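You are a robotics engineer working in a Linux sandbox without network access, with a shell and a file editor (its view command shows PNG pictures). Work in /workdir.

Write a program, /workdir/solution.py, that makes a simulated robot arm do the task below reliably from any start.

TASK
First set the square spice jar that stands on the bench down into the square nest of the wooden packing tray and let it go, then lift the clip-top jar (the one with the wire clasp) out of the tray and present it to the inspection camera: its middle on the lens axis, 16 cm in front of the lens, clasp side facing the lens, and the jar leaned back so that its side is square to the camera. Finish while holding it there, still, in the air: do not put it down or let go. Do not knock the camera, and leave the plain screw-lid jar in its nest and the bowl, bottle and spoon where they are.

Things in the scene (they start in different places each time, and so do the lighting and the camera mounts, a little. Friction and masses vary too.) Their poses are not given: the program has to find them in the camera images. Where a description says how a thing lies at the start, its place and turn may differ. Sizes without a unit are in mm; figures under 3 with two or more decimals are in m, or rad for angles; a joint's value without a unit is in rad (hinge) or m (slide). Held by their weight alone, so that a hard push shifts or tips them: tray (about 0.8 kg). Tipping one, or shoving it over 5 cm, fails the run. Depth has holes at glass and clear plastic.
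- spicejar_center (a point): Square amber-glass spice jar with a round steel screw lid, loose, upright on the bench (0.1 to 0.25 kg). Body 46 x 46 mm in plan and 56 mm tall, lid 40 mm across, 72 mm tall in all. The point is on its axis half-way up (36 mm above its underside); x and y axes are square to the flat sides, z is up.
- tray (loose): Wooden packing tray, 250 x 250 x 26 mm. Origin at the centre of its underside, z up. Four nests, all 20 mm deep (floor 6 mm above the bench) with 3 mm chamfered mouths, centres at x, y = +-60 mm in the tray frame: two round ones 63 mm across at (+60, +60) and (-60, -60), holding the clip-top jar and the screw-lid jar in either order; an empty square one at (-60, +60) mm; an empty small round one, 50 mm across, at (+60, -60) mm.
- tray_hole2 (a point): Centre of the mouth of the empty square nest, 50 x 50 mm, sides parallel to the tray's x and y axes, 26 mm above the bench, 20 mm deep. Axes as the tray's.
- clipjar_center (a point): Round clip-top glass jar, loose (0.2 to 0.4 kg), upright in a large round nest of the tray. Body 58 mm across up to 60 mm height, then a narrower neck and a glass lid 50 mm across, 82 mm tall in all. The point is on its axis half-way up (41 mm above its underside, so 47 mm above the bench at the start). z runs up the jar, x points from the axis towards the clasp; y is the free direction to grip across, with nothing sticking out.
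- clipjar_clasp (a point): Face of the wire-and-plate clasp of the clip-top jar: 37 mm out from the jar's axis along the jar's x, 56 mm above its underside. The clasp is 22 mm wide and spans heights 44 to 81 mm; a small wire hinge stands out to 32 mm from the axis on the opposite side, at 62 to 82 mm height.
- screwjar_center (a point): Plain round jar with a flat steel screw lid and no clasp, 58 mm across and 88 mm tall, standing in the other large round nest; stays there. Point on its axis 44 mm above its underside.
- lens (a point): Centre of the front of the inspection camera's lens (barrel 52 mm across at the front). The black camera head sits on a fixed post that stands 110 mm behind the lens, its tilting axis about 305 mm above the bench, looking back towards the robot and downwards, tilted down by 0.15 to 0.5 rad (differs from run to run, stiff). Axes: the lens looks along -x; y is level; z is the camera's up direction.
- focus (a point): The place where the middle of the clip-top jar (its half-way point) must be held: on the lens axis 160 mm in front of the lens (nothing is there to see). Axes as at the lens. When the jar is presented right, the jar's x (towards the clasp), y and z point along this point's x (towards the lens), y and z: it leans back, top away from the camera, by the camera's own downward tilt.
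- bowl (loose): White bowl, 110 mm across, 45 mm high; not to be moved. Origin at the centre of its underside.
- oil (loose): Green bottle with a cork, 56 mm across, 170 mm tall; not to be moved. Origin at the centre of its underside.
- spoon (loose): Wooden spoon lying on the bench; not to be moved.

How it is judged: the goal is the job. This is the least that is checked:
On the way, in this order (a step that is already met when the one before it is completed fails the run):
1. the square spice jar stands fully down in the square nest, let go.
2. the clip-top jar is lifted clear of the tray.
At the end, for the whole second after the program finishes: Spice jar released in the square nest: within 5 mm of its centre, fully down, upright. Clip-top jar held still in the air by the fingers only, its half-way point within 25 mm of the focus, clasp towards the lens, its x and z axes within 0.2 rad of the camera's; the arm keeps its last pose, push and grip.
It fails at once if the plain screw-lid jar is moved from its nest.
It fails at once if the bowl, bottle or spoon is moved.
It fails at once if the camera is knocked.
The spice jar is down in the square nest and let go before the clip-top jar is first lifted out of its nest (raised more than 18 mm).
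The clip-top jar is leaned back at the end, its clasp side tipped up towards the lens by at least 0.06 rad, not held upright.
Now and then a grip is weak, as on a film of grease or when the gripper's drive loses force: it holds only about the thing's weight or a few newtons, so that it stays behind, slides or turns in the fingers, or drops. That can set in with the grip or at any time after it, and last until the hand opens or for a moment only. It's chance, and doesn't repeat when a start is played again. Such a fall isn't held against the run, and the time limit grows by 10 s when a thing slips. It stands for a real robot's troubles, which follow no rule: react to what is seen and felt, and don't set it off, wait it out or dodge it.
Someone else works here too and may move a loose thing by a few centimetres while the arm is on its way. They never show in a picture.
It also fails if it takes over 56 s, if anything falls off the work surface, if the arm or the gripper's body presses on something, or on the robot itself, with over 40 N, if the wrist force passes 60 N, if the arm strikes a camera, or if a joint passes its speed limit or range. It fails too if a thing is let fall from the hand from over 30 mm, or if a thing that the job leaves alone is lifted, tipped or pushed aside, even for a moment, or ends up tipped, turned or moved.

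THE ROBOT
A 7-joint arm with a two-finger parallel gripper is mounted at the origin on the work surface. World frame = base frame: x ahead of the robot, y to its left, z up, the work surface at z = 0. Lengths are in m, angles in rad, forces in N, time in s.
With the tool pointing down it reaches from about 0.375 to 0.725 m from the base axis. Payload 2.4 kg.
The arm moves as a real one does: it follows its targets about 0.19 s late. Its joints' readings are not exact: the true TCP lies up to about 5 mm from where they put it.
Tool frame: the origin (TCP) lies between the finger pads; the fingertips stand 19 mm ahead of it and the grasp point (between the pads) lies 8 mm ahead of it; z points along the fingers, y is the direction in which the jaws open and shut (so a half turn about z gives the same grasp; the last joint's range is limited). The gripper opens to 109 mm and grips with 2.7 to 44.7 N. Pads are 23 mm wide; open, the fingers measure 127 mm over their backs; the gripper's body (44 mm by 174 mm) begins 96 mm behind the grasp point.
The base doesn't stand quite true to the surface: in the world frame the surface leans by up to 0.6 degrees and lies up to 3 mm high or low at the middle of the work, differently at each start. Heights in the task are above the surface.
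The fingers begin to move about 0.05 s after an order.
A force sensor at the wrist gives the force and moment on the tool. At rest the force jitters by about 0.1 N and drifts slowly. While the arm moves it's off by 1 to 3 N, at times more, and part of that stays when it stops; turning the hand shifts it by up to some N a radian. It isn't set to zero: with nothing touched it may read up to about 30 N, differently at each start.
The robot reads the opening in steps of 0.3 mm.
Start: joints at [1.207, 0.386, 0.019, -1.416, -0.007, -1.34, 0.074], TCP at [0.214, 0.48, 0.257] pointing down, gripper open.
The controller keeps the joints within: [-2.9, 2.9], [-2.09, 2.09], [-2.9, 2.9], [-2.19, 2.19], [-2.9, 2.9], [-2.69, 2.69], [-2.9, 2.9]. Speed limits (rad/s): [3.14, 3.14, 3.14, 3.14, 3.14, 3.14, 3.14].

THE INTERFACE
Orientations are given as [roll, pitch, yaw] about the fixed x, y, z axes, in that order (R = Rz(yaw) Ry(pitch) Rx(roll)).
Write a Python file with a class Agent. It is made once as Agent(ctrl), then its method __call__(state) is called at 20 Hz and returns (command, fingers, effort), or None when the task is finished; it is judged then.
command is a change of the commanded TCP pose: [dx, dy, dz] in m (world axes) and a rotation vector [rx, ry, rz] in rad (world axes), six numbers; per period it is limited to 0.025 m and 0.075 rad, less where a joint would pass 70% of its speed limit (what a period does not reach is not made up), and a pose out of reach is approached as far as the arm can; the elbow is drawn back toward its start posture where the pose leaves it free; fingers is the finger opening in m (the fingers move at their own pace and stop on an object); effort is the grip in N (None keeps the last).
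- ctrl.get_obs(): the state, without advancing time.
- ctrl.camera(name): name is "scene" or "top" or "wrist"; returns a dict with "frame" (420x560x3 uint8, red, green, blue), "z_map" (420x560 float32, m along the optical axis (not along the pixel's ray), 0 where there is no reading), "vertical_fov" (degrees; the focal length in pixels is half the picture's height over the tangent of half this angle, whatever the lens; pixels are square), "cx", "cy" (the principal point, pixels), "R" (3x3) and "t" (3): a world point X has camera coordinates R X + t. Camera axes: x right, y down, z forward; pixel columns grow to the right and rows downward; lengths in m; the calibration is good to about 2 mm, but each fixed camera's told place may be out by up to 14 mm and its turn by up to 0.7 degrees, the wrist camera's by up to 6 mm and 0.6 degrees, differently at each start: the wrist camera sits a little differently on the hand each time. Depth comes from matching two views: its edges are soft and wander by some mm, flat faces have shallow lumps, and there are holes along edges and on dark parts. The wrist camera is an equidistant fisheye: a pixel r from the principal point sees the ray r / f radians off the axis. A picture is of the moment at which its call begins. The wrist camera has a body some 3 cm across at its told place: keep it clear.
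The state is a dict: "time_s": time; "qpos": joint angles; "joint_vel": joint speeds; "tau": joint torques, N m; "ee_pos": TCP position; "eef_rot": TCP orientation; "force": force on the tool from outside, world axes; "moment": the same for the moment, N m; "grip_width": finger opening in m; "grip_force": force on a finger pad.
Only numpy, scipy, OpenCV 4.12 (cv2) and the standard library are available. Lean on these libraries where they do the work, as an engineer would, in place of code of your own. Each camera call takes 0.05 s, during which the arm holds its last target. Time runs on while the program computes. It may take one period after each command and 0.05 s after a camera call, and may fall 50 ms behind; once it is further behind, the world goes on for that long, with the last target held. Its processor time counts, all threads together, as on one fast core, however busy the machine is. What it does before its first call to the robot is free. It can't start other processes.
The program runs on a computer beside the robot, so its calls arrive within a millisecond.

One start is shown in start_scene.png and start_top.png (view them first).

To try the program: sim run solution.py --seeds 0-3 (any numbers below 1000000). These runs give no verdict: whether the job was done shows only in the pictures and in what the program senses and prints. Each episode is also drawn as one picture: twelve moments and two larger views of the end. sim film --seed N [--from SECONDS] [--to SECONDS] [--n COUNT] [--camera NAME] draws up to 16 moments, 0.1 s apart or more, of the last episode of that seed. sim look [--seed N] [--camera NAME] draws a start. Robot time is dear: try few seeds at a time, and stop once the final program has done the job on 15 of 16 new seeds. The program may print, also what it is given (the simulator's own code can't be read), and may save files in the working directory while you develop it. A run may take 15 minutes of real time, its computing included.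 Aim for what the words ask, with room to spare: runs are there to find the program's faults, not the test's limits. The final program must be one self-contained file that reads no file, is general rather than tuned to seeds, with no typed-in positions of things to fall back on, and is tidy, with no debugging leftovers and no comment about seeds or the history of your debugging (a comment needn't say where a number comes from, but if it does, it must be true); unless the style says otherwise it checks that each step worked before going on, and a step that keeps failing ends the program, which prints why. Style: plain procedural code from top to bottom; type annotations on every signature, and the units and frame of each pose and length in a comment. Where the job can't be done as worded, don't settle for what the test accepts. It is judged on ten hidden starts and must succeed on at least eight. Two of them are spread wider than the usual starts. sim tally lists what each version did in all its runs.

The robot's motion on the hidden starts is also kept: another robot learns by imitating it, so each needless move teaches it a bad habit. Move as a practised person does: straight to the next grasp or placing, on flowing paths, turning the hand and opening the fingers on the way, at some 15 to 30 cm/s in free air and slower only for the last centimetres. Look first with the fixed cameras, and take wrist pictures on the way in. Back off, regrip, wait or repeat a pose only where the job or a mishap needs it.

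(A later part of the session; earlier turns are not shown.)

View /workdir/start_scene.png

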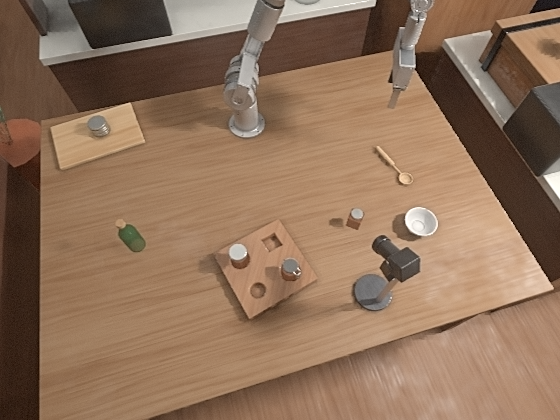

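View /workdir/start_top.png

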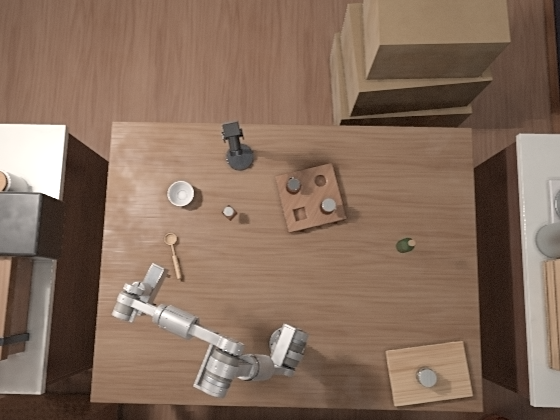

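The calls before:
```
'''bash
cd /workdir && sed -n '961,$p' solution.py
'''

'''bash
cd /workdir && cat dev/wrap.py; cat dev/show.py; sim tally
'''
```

```text
    if toppled(jar):
        leans, height, back = (0.7, -0.7, 0.95, -0.95, 1.2, -1.2), 0.028, 0.008
        if is_round:
            yaws = np.arctan2(jar.pose[2, 1], jar.pose[2, 0]) + np.array([0.0, np.pi])
    elif is_round:
        yaws = (0.0, -0.25, 0.25, -0.5, 0.5)
    rotations = [(turn(z=yaw) @ turn(y=-lean) @ turn(x=np.pi), yaw) for yaw, lean in product(yaws, leans)]
    return [(make_pose(height * UP - back * rotation[:, 2], rotation), abs(yaw) * (is_round and not toppled(jar)))
            for rotation, yaw in rotations]


def end_cost(run: Run, start: Array, end: Array, back: Array, balls: Array) -> float:
    """Badness of going from TCP pose `start` to `end`, entering it from `back` (m, world frame) away."""
    intrusion = trouble(run, np.array([end, shifted(end, back)]), balls, 0.085).max()
    return float(100 * intrusion + 0.1 * abs(twist_between(start, end)) + 0.1 * abs(twist_of(end)))


def choose_grip(run: Run, jar: Jar, destinations: list[Array]) -> Array:
    """The TCP pose (jar frame) that best suits both taking the jar and bringing it to one of the poses given."""
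    balls, options = obstacles(run, jar), []
    for grip, cost in grip_options(jar):
        tool = jar.pose @ grip
        options.append((cost + tilt_of(tool) + end_cost(run, run.wanted, tool, -0.08 * tool[:3, 2], balls), grip))
    best_cost, best = np.inf, options[0][1]
    for cost, grip in sorted(options, key=lambda option: option[0]):
        if cost < best_cost:
            cost += min(end_cost(run, jar.pose @ grip, pose @ grip, 0.03 * UP, balls) for pose in destinations)
            if cost < best_cost:
                best_cost, best = cost, grip
    return best


def choose_seat(run: Run, jar: Jar, seats: list[Array]) -> int:
    """Index of the pose, among `seats`, that the held jar is most easily brought to."""
    grip, balls = np.linalg.inv(jar.in_hand), obstacles(run, jar)
    return int(np.argmin([end_cost(run, run.wanted, seat @ grip, 0.03 * UP, balls) for seat in seats]))


def free_spot(run: Run, jar: Jar, room: float) -> Array:
    """The nearest point (m, world frame) on the bench, in easy reach, with `room` (m) around it to stand the jar."""
    offsets = np.array([[x, y, 0.0] for x, y in product(np.linspace(-0.3, 0.3, 31), repeat=2)])
    spots, balls = np.r_[jar.pose[:2, 3], run.bench] + offsets, obstacles(run, jar)
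    nearest_ball = (np.linalg.norm(spots[:, None, :2] - balls[:, :2], axis=2) - balls[:, 3]).min(1)
    lack = np.max([room - nearest_ball, room - off_tray(run, spots), 0.15 - spots[:, 0],
                   span(radius(spots[:, 0], spots[:, 1]), 0.38 + room, 0.68)], axis=0)
    return spots[np.argmin(np.linalg.norm(offsets, axis=1) + 100 * np.maximum(lack, 0))]


def curve(start: Array, end: Array, handles: Array, bulge: Array, count: int) -> Array:
    """TCP poses along a cubic with end `handles` and a mid-way `bulge` (m, world frame), turning on the way."""
    u = np.linspace(0, 1, count)[:, None]
    a, b = start[:3, 3], end[:3, 3]
    points = ((1 - u) ** 3 * a + 3 * u * (1 - u) ** 2 * (a + handles[0]) + 3 * u ** 2 * (1 - u) * (b + handles[1])
              + u ** 3 * b + np.sin(np.pi * u) ** 2 * bulge)
    share = 0.5 * u + 0.5 * u * u * (3 - 2 * u)
    share = share * np.minimum(1, 0.5 + 4 * u) + (1 - share) * np.maximum(0, 4 * u - 3.5)
    twist = twist_between(start, end)
    swing = turn_between(start, nudged(end, np.r_[0, 0, 0, 0, 0, -twist]))
    poses = np.tile(np.eye(4), (count, 1, 1))
    poses[:, :3, 3] = points
    turns = Rotation.from_rotvec(share * twist * UP) * Rotation.from_rotvec(share * swing)
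    poses[:, :3, :3] = turns.as_matrix() @ start[:3, :3]
    return poses


def plan_path(run: Run, goal: Array, way_out: Array, way_in: Array, entry_speed: float) -> Path:
    """A clear path to the TCP pose `goal`.

    It leaves straight along `way_out`, and arrives straight from `way_in` away (both m, world frame)
    at `entry_speed` (m/s).
    """
    start, entry = shifted(run.wanted, way_out), shifted(goal, way_in)
    load = next((jar for jar in (run.spice, run.clip) if jar.in_hand is not None), None)
    balls, distance = obstacles(run, None), length(gap(start, entry)[:3])
    outward = np.r_[start[:2, 3] + entry[:2, 3], 0.0]
    outward /= length(outward)
    out_unit, in_unit = (way / (length(way) + 1e-9) for way in (way_out, way_in))
    best_cost, best = np.inf, None
    for bulge, (first, last) in product(BULGES, HANDLES):
        handles = np.array([first * out_unit, last * in_unit]) * min(1.0, distance / 0.1)
        poses = curve(start, entry, handles, bulge * outward, 16)
        intrusion = trouble(run, poses, balls, load.width if load else run.opening, load)
        if load is not None:  # the jar's underside must clear the tray
            under = (poses @ load.in_hand)[:, :3, 3]
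            room = common(off_tray(run, under) - 0.04, under[:, 2] - run.tray[2, 3] - TRAY_TOP)
            intrusion += np.maximum(0.007 - room, 0)
        cost = (np.linalg.norm(np.diff(poses[:, :3, 3], axis=0), axis=1).sum() + 20 * intrusion.max()
                + 20 * intrusion.mean() + (0.08 if last < 0.04 else 0.0))
        if cost < best_cost:
            best_cost, best = cost, (handles, bulge * outward)
        if intrusion.max() == 0 and bulge == 0:
            break
    free = curve(start, entry, *best, 48)
    leaving = [shifted(run.wanted, share * way_out) for share in np.arange(8) / 8 if way_out.any()]
    entering = [shifted(goal, share * way_in) for share in np.arange(11, -1, -1) / 12 if way_in.any()]
    poses = np.array([*leaving, *free, *entering])
    first_in = len(leaving) + len(free) - 1
    times = path_times(poses, first_in, entry_speed)
    return Path(times, poses, times[len(leaving)], times[first_in])


def path_times(poses: Array, first_slow: int, slow_speed: float) -> Array:
    """Times (s) for TCP poses under the speed limits; from pose `first_slow` on, at most `slow_speed` (m/s)."""
    moves = np.diff(poses[:, :3, 3], axis=0)
    turns = Rotation.from_matrix(poses[1:, :3, :3] @ poses[:-1, :3, :3].transpose(0, 2, 1)).magnitude()
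    steps = np.maximum(np.linalg.norm(moves, axis=1), turns * CRUISE / TURN_RATE) + 1e-9
    bends = np.linalg.norm(np.diff(moves / steps[:, None], axis=0), axis=1) / steps[1:] + 1e-9
    speeds = np.r_[0.0, np.minimum(CRUISE, np.sqrt(1.5 * ACCELERATION / bends)), 0.0]
    speeds[first_slow:] = np.minimum(speeds[first_slow:], slow_speed)
    for i in range(1, len(speeds)):
        speeds[i] = min(speeds[i], np.sqrt(speeds[i - 1] ** 2 + 2 * ACCELERATION * steps[i - 1]))
    for i in range(len(speeds) - 2, -1, -1):
        speeds[i] = min(speeds[i], np.sqrt(speeds[i + 1] ** 2 + 2 * ACCELERATION * steps[i]))
    return np.r_[0.0, np.cumsum(2 * steps / (speeds[1:] + speeds[:-1]))]


def pose_at(path: Path, time: float) -> Array:
    """The path's TCP pose `time` (s) after its start."""
    place = np.interp(time, path.times, np.arange(len(path.times)))
    index = min(int(place), len(path.times) - 2)
    return nudged(path.poses[index], (place - index) * gap(path.poses[index], path.poses[index + 1]))


# ---------------------------------------------------------------- moving

PERIOD = 0.05  # s
LOOK_EVERY = 0.24  # s between wrist pictures on the move
GRIP_FORCE = 30.0  # N
LAG = np.array([0.03, 0.04, 0.16, 0.24, 0.24, 0.18, 0.09, 0.02])  # share of the arm's pose due to each past command
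USUAL_DROOP = np.array([[0.007], [0.02]])  # m, rad: what weight and joint friction can account for


def step(run: Run, wanted: Array, free: bool = True) -> Steps:
    """Ask for a TCP pose for one period. In free air, also learn by how much the arm falls short."""
    radial = turn(z=np.arctan2(wanted[1, 3], wanted[0, 3]))  # axes: outward, sideways, up
    change = gap(run.sent[0], nudged(wanted, (run.droop @ radial.T).ravel()))
    change = np.r_[capped(change[:3], 0.0249), capped(change[3:], 0.0749)]
    before = run.state["time_s"]
    run.wanted, sent = wanted, nudged(run.sent[0], change)
    yield change, run.opening, GRIP_FORCE
    held = max(0, round((run.state["time_s"] - before) / PERIOD) - 1)  # periods spent on pictures
    run.sent = ([sent] + run.sent[:1] * held + run.sent)[:len(LAG)]
    run.tool, run.forces = tool_pose(run.state), [run.state["force"], *run.forces[:11]]
    if not free:
        return
    # Along an axis in motion the lag is not known well enough to learn from, unless a command was cut short.
    news = (LAG @ [gap(run.tool, pose) for pose in run.sent]).reshape(2, 3) @ radial - run.droop
    motion = gap(run.sent[-1], run.sent[0]).reshape(2, 3) @ radial
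    usual, at_rest = np.clip(news, -USUAL_DROOP, USUAL_DROOP), 1 / (1 + (motion / USUAL_DROOP) ** 2)
    run.droop += 0.35 * at_rest * usual
    run.droop[0, 1] *= 0.85 + 0.15 * at_rest[0, 1]  # sideways there is only friction, which a swing resets
    if (news != usual).any():
        run.sent = [nudged(pose, -0.3 * ((news - usual) @ radial.T).ravel()) for pose in run.sent]


def follow(run: Run, path: Path, goal: Callable[[], Array], seen_at: Callable[[], float],
           alarm: Callable[[], str], touch_depth: float | None = None) -> Steps:
    """Follow a path while bending it towards the latest `goal()` (TCP pose); returns "" or what went wrong.

    The straight way in is entered only on a fresh sighting (`seen_at()`, s) and once the bend is made.
    If something may be touched from `touch_depth` (m) above the goal, the hand slows there until it is
    in line, and takes no pictures, which would hold up the force readings.
    """
    clock, last, pace, waited = 0.0, run.ctrl.get_obs()["time_s"], 1.0, 0.0
    bend = np.zeros(6)
    while True:
        to_touch = np.inf  # m
        if touch_depth is not None and clock > path.enters_at:
            to_touch = gap(goal(), run.wanted)[2] - touch_depth
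        if to_touch > 0.014 and run.state["time_s"] - run.looked_at > LOOK_EVERY:
            look(run)
        if problem := alarm():
            return problem
        now = run.ctrl.get_obs()["time_s"] + PERIOD
        elapsed, last = min(now - last, 2 * PERIOD), now
        left = gap(path.poses[-1], goal()) - bend
        if length((left + bend)[:3]) > 0.07 or length((left + bend)[3:]) > 0.9:
            return "moved"
        if clock >= path.leaves_at:
            bend += np.r_[capped(0.4 * left[:3], 0.008), capped(0.4 * left[3:], 0.035)]
        off = max(length(left[:3]) / 0.004, length(left[3:]) / 0.06)
        if clock > path.enters_at and off > 3:
            return "moved"
        if -0.003 < to_touch < 0.009:
            pace = np.clip(1.5 - length(gap(run.tool, goal())[:2]) / 0.001, 0.2, 0.7)
        elif clock > path.enters_at or (off < 1 and now - seen_at() < 0.7):
            pace = min(1.0, pace + 0.35)
        else:
            pace = min(1.0, (path.enters_at - clock) / 0.25)
            waited += elapsed * (1 - pace)
            if waited > 1.5:
                return "not seen"
        clock += pace * elapsed
        yield from step(run, nudged(pose_at(path, clock), bend), to_touch > -0.008)
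        if clock >= path.times[-1]:
            return ""


def stop_short(run: Run, back: Array) -> Steps:
    """Stop at once: ask for the pose that the hand has now, moved by `back` (m, world frame)."""
    wanted = shifted(run.tool, back)
    for _ in range(3):
        yield from step(run, wanted, False)


# ---------------------------------------------------------------- the job

ATTEMPTS = 8  # tries at each step before giving up


def square_seats(run: Run) -> list[Array]:
    """The spice jar's four poses in the square nest."""
    return [nest_pose(run, SQUARE_NEST, k * np.pi / 2) for k in range(4)]


def packed(run: Run) -> bool:
    """Whether the spice jar was last seen let go and fully down in the square nest."""
    off = to_local(run.tray, run.spice.pose[:3, 3]) - SQUARE_NEST
    return run.spice.in_hand is None and not run.spice.askew and length(off[:2]) < 0.007 and abs(off[2]) < 0.004


def way_up(run: Run) -> Array:
    """The move (m, world frame) that takes the empty fingers clear of any jar between or beside them."""
    tops = [jar.pose[2, 3] + jar.height + 0.025 for jar in (run.spice, run.clip)
            if length((jar.pose[:3, 3] - run.wanted[:3, 3])[:2]) < 0.09]
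    rise = max(tops, default=0.0) - run.wanted[2, 3]
    return capped(run.wanted[:3, 2] / run.wanted[2, 2] * rise, 0.08) if rise > 0.002 else np.zeros(3)


def lift_out(run: Run, jar: Jar) -> Array:
    """The move (m, world frame) that takes a held jar off the bench or out of its nest."""
    if toppled(jar):
        return 0.06 * UP
    base = (run.wanted @ jar.in_hand)[:3, 3]
    rise = run.bench + (TRAY_TOP + 0.008 if off_tray(run, base) < 0.05 else 0.01) - base[2]
    return rise * UP if rise > 0.002 else np.zeros(3)


def grip_trouble(run: Run, jar: Jar, first: Array | None) -> str:
    """Says "dropped", or "slipped" if the grip is failing or the jar has left `first` (pose, tool frame), else ""."""
    if run.state["grip_width"] < jar.width - 0.018:
        return "dropped"
    if first is None:
        return ""
    middle = make_pose(jar.grip_height * UP, np.eye(3))
    change = gap(first @ middle, jar.in_hand @ middle)
    felt = run.state["grip_force"] < 0.8 * GRIP_FORCE or run.state["grip_width"] < jar.width - 0.004
    seen = length(change[:3]) > 0.006 or length(change[3:]) > 0.2 or run.looked_at - jar.seen_at > 0.6
    return "slipped" if felt or seen else ""


def let_go(run: Run, jar: Jar) -> Steps:
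    """Open the fingers and wait until they are off the jar."""
    if jar.in_hand is not None:
        jar.pose, jar.in_hand = run.tool @ jar.in_hand, None
    run.opening = run.clip.width + 0.03
    for _ in range(20):
        if run.state["grip_width"] > jar.width + 0.008:
            return
        yield from step(run, run.wanted, False)
    raise JobFailed("the fingers do not open")


def take(run: Run, jar: Jar, destinations: list[Array]) -> Steps:
    """Reach for a jar and grip it so that it can go to one of the poses given; returns "" or the problem."""
    def alarm() -> str:
        """What has gone wrong on the way, if anything."""
        if jar is run.clip and not packed(run):
            return "spice jar out of place"
        jolt = length(run.forces[0] - np.median(run.forces, axis=0)) if len(run.forces) > 6 else 0.0  # N
        return "bumped" if jolt > 12 else ""

    grip = choose_grip(run, jar, destinations)  # TCP pose, jar frame
    goal = jar.pose @ grip
    run.opening, run.forces = jar.width + 0.03, []
    way_out, way_in = way_up(run), -goal[:3, 2] * (jar.height - jar.grip_height + 0.03)  # m, world frame
    off = gap(run.wanted, goal)
    if length(off[:2]) < 0.01 and abs(off[2]) < 0.05 and length(off[3:]) < 0.2:  # the fingers are around it already
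        way_out = way_in = np.zeros(3)
    path = plan_path(run, goal, way_out, way_in, 0.13)
    problem = yield from follow(run, path, lambda: jar.pose @ grip, lambda: jar.seen_at, alarm)
    if problem == "bumped":
        yield from stop_short(run, 0.01 * UP)
    if problem:
        return problem

    yield from step(run, run.wanted)
    run.opening = jar.width - 0.025
    widths = []  # m
    while len(widths) < 20 and not (len(widths) > 3 and widths[-2] - widths[-1] < 0.0005):
        yield from step(run, run.wanted, len(widths) < 3)
        widths.append(run.state["grip_width"])
    if abs(widths[-1] - jar.width) > 0.004:
        yield from let_go(run, jar)
        return "missed"
    jar.in_hand, jar.askew = np.linalg.inv(run.tool) @ jar.pose, False
    look(run)
    return ""


def set_down(run: Run, jar: Jar, seat: Callable[[], Array], watch_slip: bool) -> Steps:
    """Carry the held jar to the pose `seat()`, feel it down and let go; returns "" or the problem."""
    def goal() -> Array:
        """The TCP pose that seats the jar."""
        return seat() @ np.linalg.inv(jar.in_hand)

    def above() -> float:
        """How far (m) the jar is above its seat."""
        return float((run.tool @ jar.in_hand)[2, 3] - seat()[2, 3])

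    def pressing() -> float:
        """How hard (N) the jar is pushed up, compared with free air."""
        return float(run.state["force"][2] - np.median(hanging[-8:]))

    def alarm() -> str:
        """What has gone wrong on the way, if anything."""
        if above() > depth + 0.004 or len(hanging) < 8:
            hanging.append(run.state["force"][2])
        if pressing() > 7 and run.wanted[2, 3] < run.tool[2, 3] and length(gap(run.tool, goal())[:2]) < 0.02:
            return "blocked" if above() > 0.004 else "down"
        return grip_trouble(run, jar, first)

    nested = off_tray(run, seat()[:3, 3]) < 0
    depth = TRAY_TOP - NEST_FLOOR if nested else 0.0  # m, from the first possible touch down to the seat
    first, hanging = jar.in_hand if watch_slip else None, [run.state["force"][2]]
    way_out, way_in = lift_out(run, jar), (depth + 0.024) * UP  # m, world frame
    off = gap(goal(), run.wanted)
    if length(off[:2]) < 0.005 and off[2] < way_in[2] and length(off[3:]) < 0.1:  # it is just over the seat already
        way_out, way_in = np.zeros(3), max(off[2], 0.001) * UP
    path = plan_path(run, goal(), way_out, way_in, 0.06)
    problem = yield from follow(run, path, goal, lambda: run.tray_seen_at if nested else run.looked_at, alarm,
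                                depth if nested else None)
    if problem == "blocked":
        yield from stop_short(run, 0.003 * UP)
    if problem not in ("", "down"):
        return problem
    for tick in range(14):
        if above() < 0.001 or pressing() > 3:
            break
        yield from step(run, shifted(run.wanted, -0.0004 * (tick > 4) * UP), False)
    look(run)
    if abs(above()) > 0.004:
        return "blocked"
    run.wanted = make_pose([*run.wanted[:2, 3], run.tool[2, 3]], run.wanted[:3, :3])
    yield from let_go(run, jar)
    return ""


def put_back(run: Run, jar: Jar) -> Steps:
    """Stand a slipping jar in its nest or on the bench, whichever is nearer; returns "" or the problem."""
    yield from stop_short(run, np.zeros(3))
    look(run)
    jar.pose = run.tool @ jar.in_hand
    if jar.pose[2, 3] - run.bench - support_height(run, jar.pose[:3, 3]) < 0.003 and tilt_of(jar.pose) < 0.08:
        yield from let_go(run, jar)  # it has stayed behind
        return ""
    spot = free_spot(run, jar, 0.04)  # m, world frame
    nest, yaw = ROUND_NESTS[run.clip_nest], heading(jar.pose) - heading(run.tray)  # m, rad, tray frame
    if jar is run.spice:
        nest, yaw = SQUARE_NEST, round(yaw / jar.period) * jar.period
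    on_bench = make_pose(spot, turn(z=heading(jar.pose)))
    to_nest = length(gap(jar.pose, nest_pose(run, nest, yaw))[:2]) < length(gap(jar.pose, on_bench)[:2]) + 0.04
    for _ in range(3):
        problem = yield from set_down(run, jar, lambda: nest_pose(run, nest, yaw) if to_nest else on_bench, False)
        if problem in ("", "dropped"):
            break
    return problem


def hover_over(run: Run, place: Array) -> Steps:
    """Bring the wrist camera above a place (m, world frame) on the bench, as near as is safe."""
    azimuth, balls = np.arctan2(place[1], place[0]), obstacles(run, None)
    rotation, reach = turn(z=azimuth) @ turn(x=np.pi), np.clip(length(place[:2]) - 0.03, 0.42, 0.68)
    options = np.array([make_pose(rotation[:, 0] * (reach - back) + (run.bench + 0.17) * UP, rotation)
                        for back in (0.0, 0.04, 0.08, 0.12, 0.16)])
    goal = options[np.argmin(trouble(run, options, balls, run.opening))]
    path = plan_path(run, goal, way_up(run), np.zeros(3), CRUISE)
    yield from follow(run, path, lambda: goal, lambda: np.inf, lambda: "")
    for _ in range(4):
        yield from step(run, run.wanted)


def find_again(run: Run, jar: Jar) -> Steps:
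    """Find a jar that is not where it was: look from here, from above, then wherever the scene camera sees glass."""
    if find_fallen_jar(run, look(run), jar):
        return
    yield from hover_over(run, jar.pose[:3, 3])
    if find_fallen_jar(run, look(run), jar):
        return
    scene = make_view(run.ctrl.camera("scene"), run.state, None)
    scene.eye = shifted(scene.eye, run.scene_shift)
    places = [scene.eye[:3, 3] + ray * (run.bench + 0.03 - scene.eye[2, 3]) / ray[2]
              for ray in stray_glass(run, scene, jar)]
    for place in sorted(filter(in_work_area, places), key=lambda place: length(place - jar.pose[:3, 3]))[:2]:
        yield from hover_over(run, place)
        if find_fallen_jar(run, look(run), jar):
            return
    raise JobFailed(f"the {jar.name} cannot be found")


def recover(run: Run, jar: Jar, problem: str) -> Steps:
    """After a problem with a jar, get it to where it can be gripped anew, and know its pose."""
    print(f"{run.state['time_s']:.1f} s, {jar.name}: {problem}")
    if problem == "slipped":
        problem = yield from put_back(run, jar)
    if problem == "dropped":
        yield from stop_short(run, np.zeros(3))
        yield from let_go(run, jar)
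        for _ in range(8):  # it may still be bouncing
            yield from step(run, run.wanted)
    if problem in ("dropped", "missed", "bumped", "not seen") and jar.in_hand is None:
        yield from find_again(run, jar)


def stand_up(run: Run, jar: Jar) -> Steps:
    """Take a lying jar and stand it on the bench; returns "" or the problem."""
    spot = free_spot(run, jar, 0.1)  # m, world frame
    seats = [make_pose(spot, turn(z=k * np.pi / 6)) for k in range(12)]
    if problem := (yield from take(run, jar, seats)):
        return problem
    seat = seats[choose_seat(run, jar, seats)]
    for _ in range(3):
        problem = yield from set_down(run, jar, lambda: seat, False)
        if problem in ("", "dropped"):
            return problem
    raise JobFailed(f"the {jar.name} cannot be stood up: {problem}")


def get_hold(run: Run, jar: Jar, destinations: list[Array]) -> Steps:
    """Have the jar in the fingers, gripped so that it can go to one of the poses given; returns "" or the problem."""
    if jar.in_hand is not None:
        return ""
    if toppled(jar) and (problem := (yield from stand_up(run, jar))):
        return problem
    return (yield from take(run, jar, destinations))


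def pack_spice_jar(run: Run) -> Steps:
    """Bring the spice jar from wherever it is into the square nest and let it go."""
    jar = run.spice
    for _ in range(ATTEMPTS):
        problem = yield from get_hold(run, jar, square_seats(run))
        if not problem:
            quarter = choose_seat(run, jar, square_seats(run))
            problem = yield from set_down(run, jar, lambda: square_seats(run)[quarter], True)
        if problem:
            yield from recover(run, jar, problem)
        if packed(run):
            return
    raise JobFailed(f"the spice jar would not go into its nest: {problem or 'not seated'}")


def present(run: Run) -> Steps:
    """Carry the held clip-top jar to the focus and see it come to rest there; returns "" or the problem."""
    def goal() -> Array:
        """The TCP pose that puts the jar at the focus."""
        return focus_pose(run) @ np.linalg.inv(jar.in_hand)

    jar, first = run.clip, run.clip.in_hand
    path = plan_path(run, goal(), lift_out(run, jar), np.zeros(3), CRUISE)
    if problem := (yield from follow(run, path, goal, lambda: jar.seen_at, lambda: grip_trouble(run, jar, first))):
        return problem
    for tick in range(30):
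        before = run.tool
        yield from step(run, run.wanted, tick < 3)
        if problem := grip_trouble(run, jar, first):
            return problem
        if tick >= 7 and length(gap(before, run.tool)[:3]) < 0.0003:
            break
    look(run)
    middle = make_pose(jar.height / 2 * UP, np.eye(3))  # jar frame
    off = gap(run.tool @ jar.in_hand @ middle, focus_pose(run) @ middle)
    return grip_trouble(run, jar, first) or ("off the focus" if length(off[:3]) > 0.008 or length(off[3:]) > 0.08 else "")


def do_job(run: Run) -> Steps:
    """The whole job, from the first look to the jar held at the focus."""
    survey(run)
    for _ in range(ATTEMPTS):
        if not packed(run) and run.clip.in_hand is None:
            yield from pack_spice_jar(run)
        problem = (yield from get_hold(run, run.clip, [focus_pose(run)])) or (yield from present(run))
        if not problem:
            return
        yield from recover(run, run.clip, problem)
    raise JobFailed(f"the clip-top jar could not be presented: {problem}")


class Agent:
    """Hands each period's state to the job and its next command back to the robot."""

    def __init__(self, ctrl: Any) -> None:
        state = ctrl.get_obs()
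        tool = tool_pose(state)
        self.run = Run(ctrl, state, tool, tool, [tool] * len(LAG))
        self.steps = do_job(self.run)

    def __call__(self, state: dict) -> tuple | None:
        self.run.state = state
        try:
            return next(self.steps, None)
        except JobFailed as failure:
            print(f"Stopped: {failure}")
            return None
```

```text
import sys,pickle,time,numpy as np
sys.path.insert(0,'/workdir')
import solution as S
import json
CFG=json.load(open('/workdir/dev/cfg.json'));AUDIT=CFG.get('audit')
class Spy:
    def __init__(s,c): s.c=c;s.pics=[]
    def get_obs(s): return s.c.get_obs()
    def camera(s,n):
        o=s.c.get_obs();p=s.c.camera(n);s.pics.append((n,o,p));return p
class Agent:
    def __init__(s,c):
        s.spy=Spy(c);s.a=S.Agent(s.spy);s.log=[];s.after=None;s.end=None
    def where(s):
        g=s.a.steps;n=[]
        while g is not None and g.gi_code is not None and g.gi_frame: n.append(g.gi_code.co_name);g=g.gi_yieldfrom
        return '/'.join(x for x in n[1:] if x!='step')
    def audit(s):
        r=s.a.run
        for _ in range(4): yield from S.step(r,r.wanted)
        S.look(r);J=r.tool@r.clip.in_hand;F=S.focus_pose(r);s.spy.camera('scene')
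        W=r.wanted;T=S.nudged(W,np.r_[0.03*S.UP+0.02*r.head[:3,0],-W[:3,1]*-0.0]);lean=np.arcsin(r.head[2,0])
        T=S.nudged(T,np.r_[0,0,0,-r.head[:3,1]*0.38])
        for u in np.linspace(0,1,18): yield from S.step(r,S.nudged(W,S.gap(W,T)*u*u*(3-2*u)))
        for _ in range(6): yield from S.step(r,r.wanted)
        o=s.spy.get_obs();v=S.make_view(s.spy.camera('wrist'),o,r.mount_error)
        P=v.points[S.smooth_depth(v,np.s_[:,:],.006)];P=P[(np.linalg.norm(P-r.head[:3,3],axis=1)<.11)&(v.bench+.24<P[:,2])]
        if len(P)<300: print('audit: head not seen',len(P));return
        q=S.fit_head(np.r_[r.head[:3,3],S.heading(r.head),lean],[S.thinned(P,600)[:,None]],.001)
        H=S.head_pose(q);mid=S.make_pose([0,0,.041],np.eye(3));F2=H@S.make_pose([-.24,0,0],np.eye(3))
        e=S.gap(F2,J@mid);print('AUDIT n',len(P),'err mm',(F2[:3,:3].T@e[:3]*1e3).round(1),'rad',(F2[:3,:3].T@e[3:]).round(3),'own',(S.gap(F@mid,J@mid)*1e3).round(1))
    def __call__(s,st):
        t=time.process_time();r=s.a.run
        if s.after is None:
            out=s.a(st)
            if out is None:
                s.end=st['time_s'];print('finished at %.2f'%s.end,'spice off',((S.to_local(r.tray,r.spice.pose[:3,3])-S.SQUARE_NEST)*1e3).round(1))
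                s.after=s.audit() if AUDIT and r.clip.in_hand is not None else iter(())
        d=CFG.get('drop')
        if d and out is not None:
            j=getattr(r,d['jar'])
            if not hasattr(s,'t0') and j.in_hand is not None: s.t0=st['time_s']
            if hasattr(s,'t0') and not hasattr(s,'done') and st['time_s']>s.t0+d['after']:
                if st['time_s']<s.t0+d['after']+d['for']: out=(out[0],j.width+.012,out[2]) if d['how']=='open' else (out[0],out[1],2.7)
                else: s.done=1
        if s.after is not None: r.state=st;out=next(s.after,None)
        s.log.append(dict(st=st,w=s.where(),cpu=time.process_time()-t,wanted=r.wanted,droop=r.droop.ravel().copy(),tray=r.tray,head=r.head,bench=r.bench,cmd=out,
            jars=[(j.pose,j.in_hand,j.seen_at) for j in(r.spice,r.clip)]))
        if out is None:
            tag='%04d'%(abs(s.spy.pics[0][2]['t'][0])*1e6%10000);print('log',tag)
            P=s.spy.pics;pickle.dump((s.log,len(P),r.mount_error),open('/workdir/data/run_%s.pkl'%tag,'wb'))
            for i in range(0,len(P),15): pickle.dump(P[i:i+15],open('/workdir/data/run_%s_%d.pkl'%(tag,i),'wb'))
        return out
from u import *
import sys;sys.path.insert(0,'.')
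import solution as S
log,pics,me=load(sys.argv[1]);a,b=float(sys.argv[2]),float(sys.argv[3]);k=int(sys.argv[4]) if len(sys.argv)>4 else 1
f0=log[0]['st']['force']
for l in log[::k]:
    st=l['st']
    if a<=st['time_s']<=b:
        T=S.tool_pose(st);j=[x for x in l['jars'] if x[1] is not None]
        ih='' if not j else 'ih %s %s'%((j[0][1][:3,3]*1e3).round(1),(Rot.from_matrix(j[0][1][:3,:3]@S.turn(x=np.pi)).as_rotvec()).round(2))
        print('%.2f %-28s'%(st['time_s'],l['w'][-28:]),(T[:3,3]*1e3).round(1),'y%.2f'%S.heading(T),'lag',((l['wanted'][:3,3]-T[:3,3])*1e3).round(1),'dr',(l['droop'][:3]*1e3).round(1),'F',(st['force']-f0).round(1),'w%.1f g%.1f'%(st['grip_width']*1e3,st['grip_force']),ih,'cpu%d'%(l['cpu']*1e3))
ims=[]
for n,o,c in pics:
    if a<=o['time_s']<=b:
        im=c['frame'][:,:,::-1].copy();cv2.putText(im,'t=%.2f'%(o['time_s']),(5,25),0,.9,(0,255,255),2);ims.append(im)
ims=S.thinned(np.array(ims),20);ims=list(ims)
while len(ims)%5: ims.append(ims[0]*0)
cv2.imwrite('pics/a.png',up(np.vstack([np.hstack(ims[i:i+5]) for i in range(0,len(ims),5)]),.65,cv2.INTER_AREA))
version 1, dev/grab.py: 12 runs, on seeds 0-11; peak wrist force 0 N, highest fall 0 mm, largest shift of a thing to be left alone 0 mm
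version 2, dev/ex1.py: 1 runs, on seeds 0; peak wrist force 2 N, highest fall 0 mm, largest shift of a thing to be left alone 0 mm
version 3, dev/wrap.py: 5 runs, on seeds 0-3; peak wrist force 32 N, highest fall 0 mm, largest shift of a thing to be left alone 0 mm
version 4, dev/wrap.py: 7 runs, on seeds 2,4-9; peak wrist force 28 N, highest fall 0 mm, largest shift of a thing to be left alone 0 mm
version 5, dev/wrap.py: 2 runs, on seeds 4-5; peak wrist force 15 N, highest fall 0 mm, largest shift of a thing to be left alone 4 mm
version 6, dev/wrap.py: 5 runs, on seeds 3,10-13; peak wrist force 14 N, highest fall 66 mm, largest shift of a thing to be left alone 0 mm
The program as it stands hasn't run.
```

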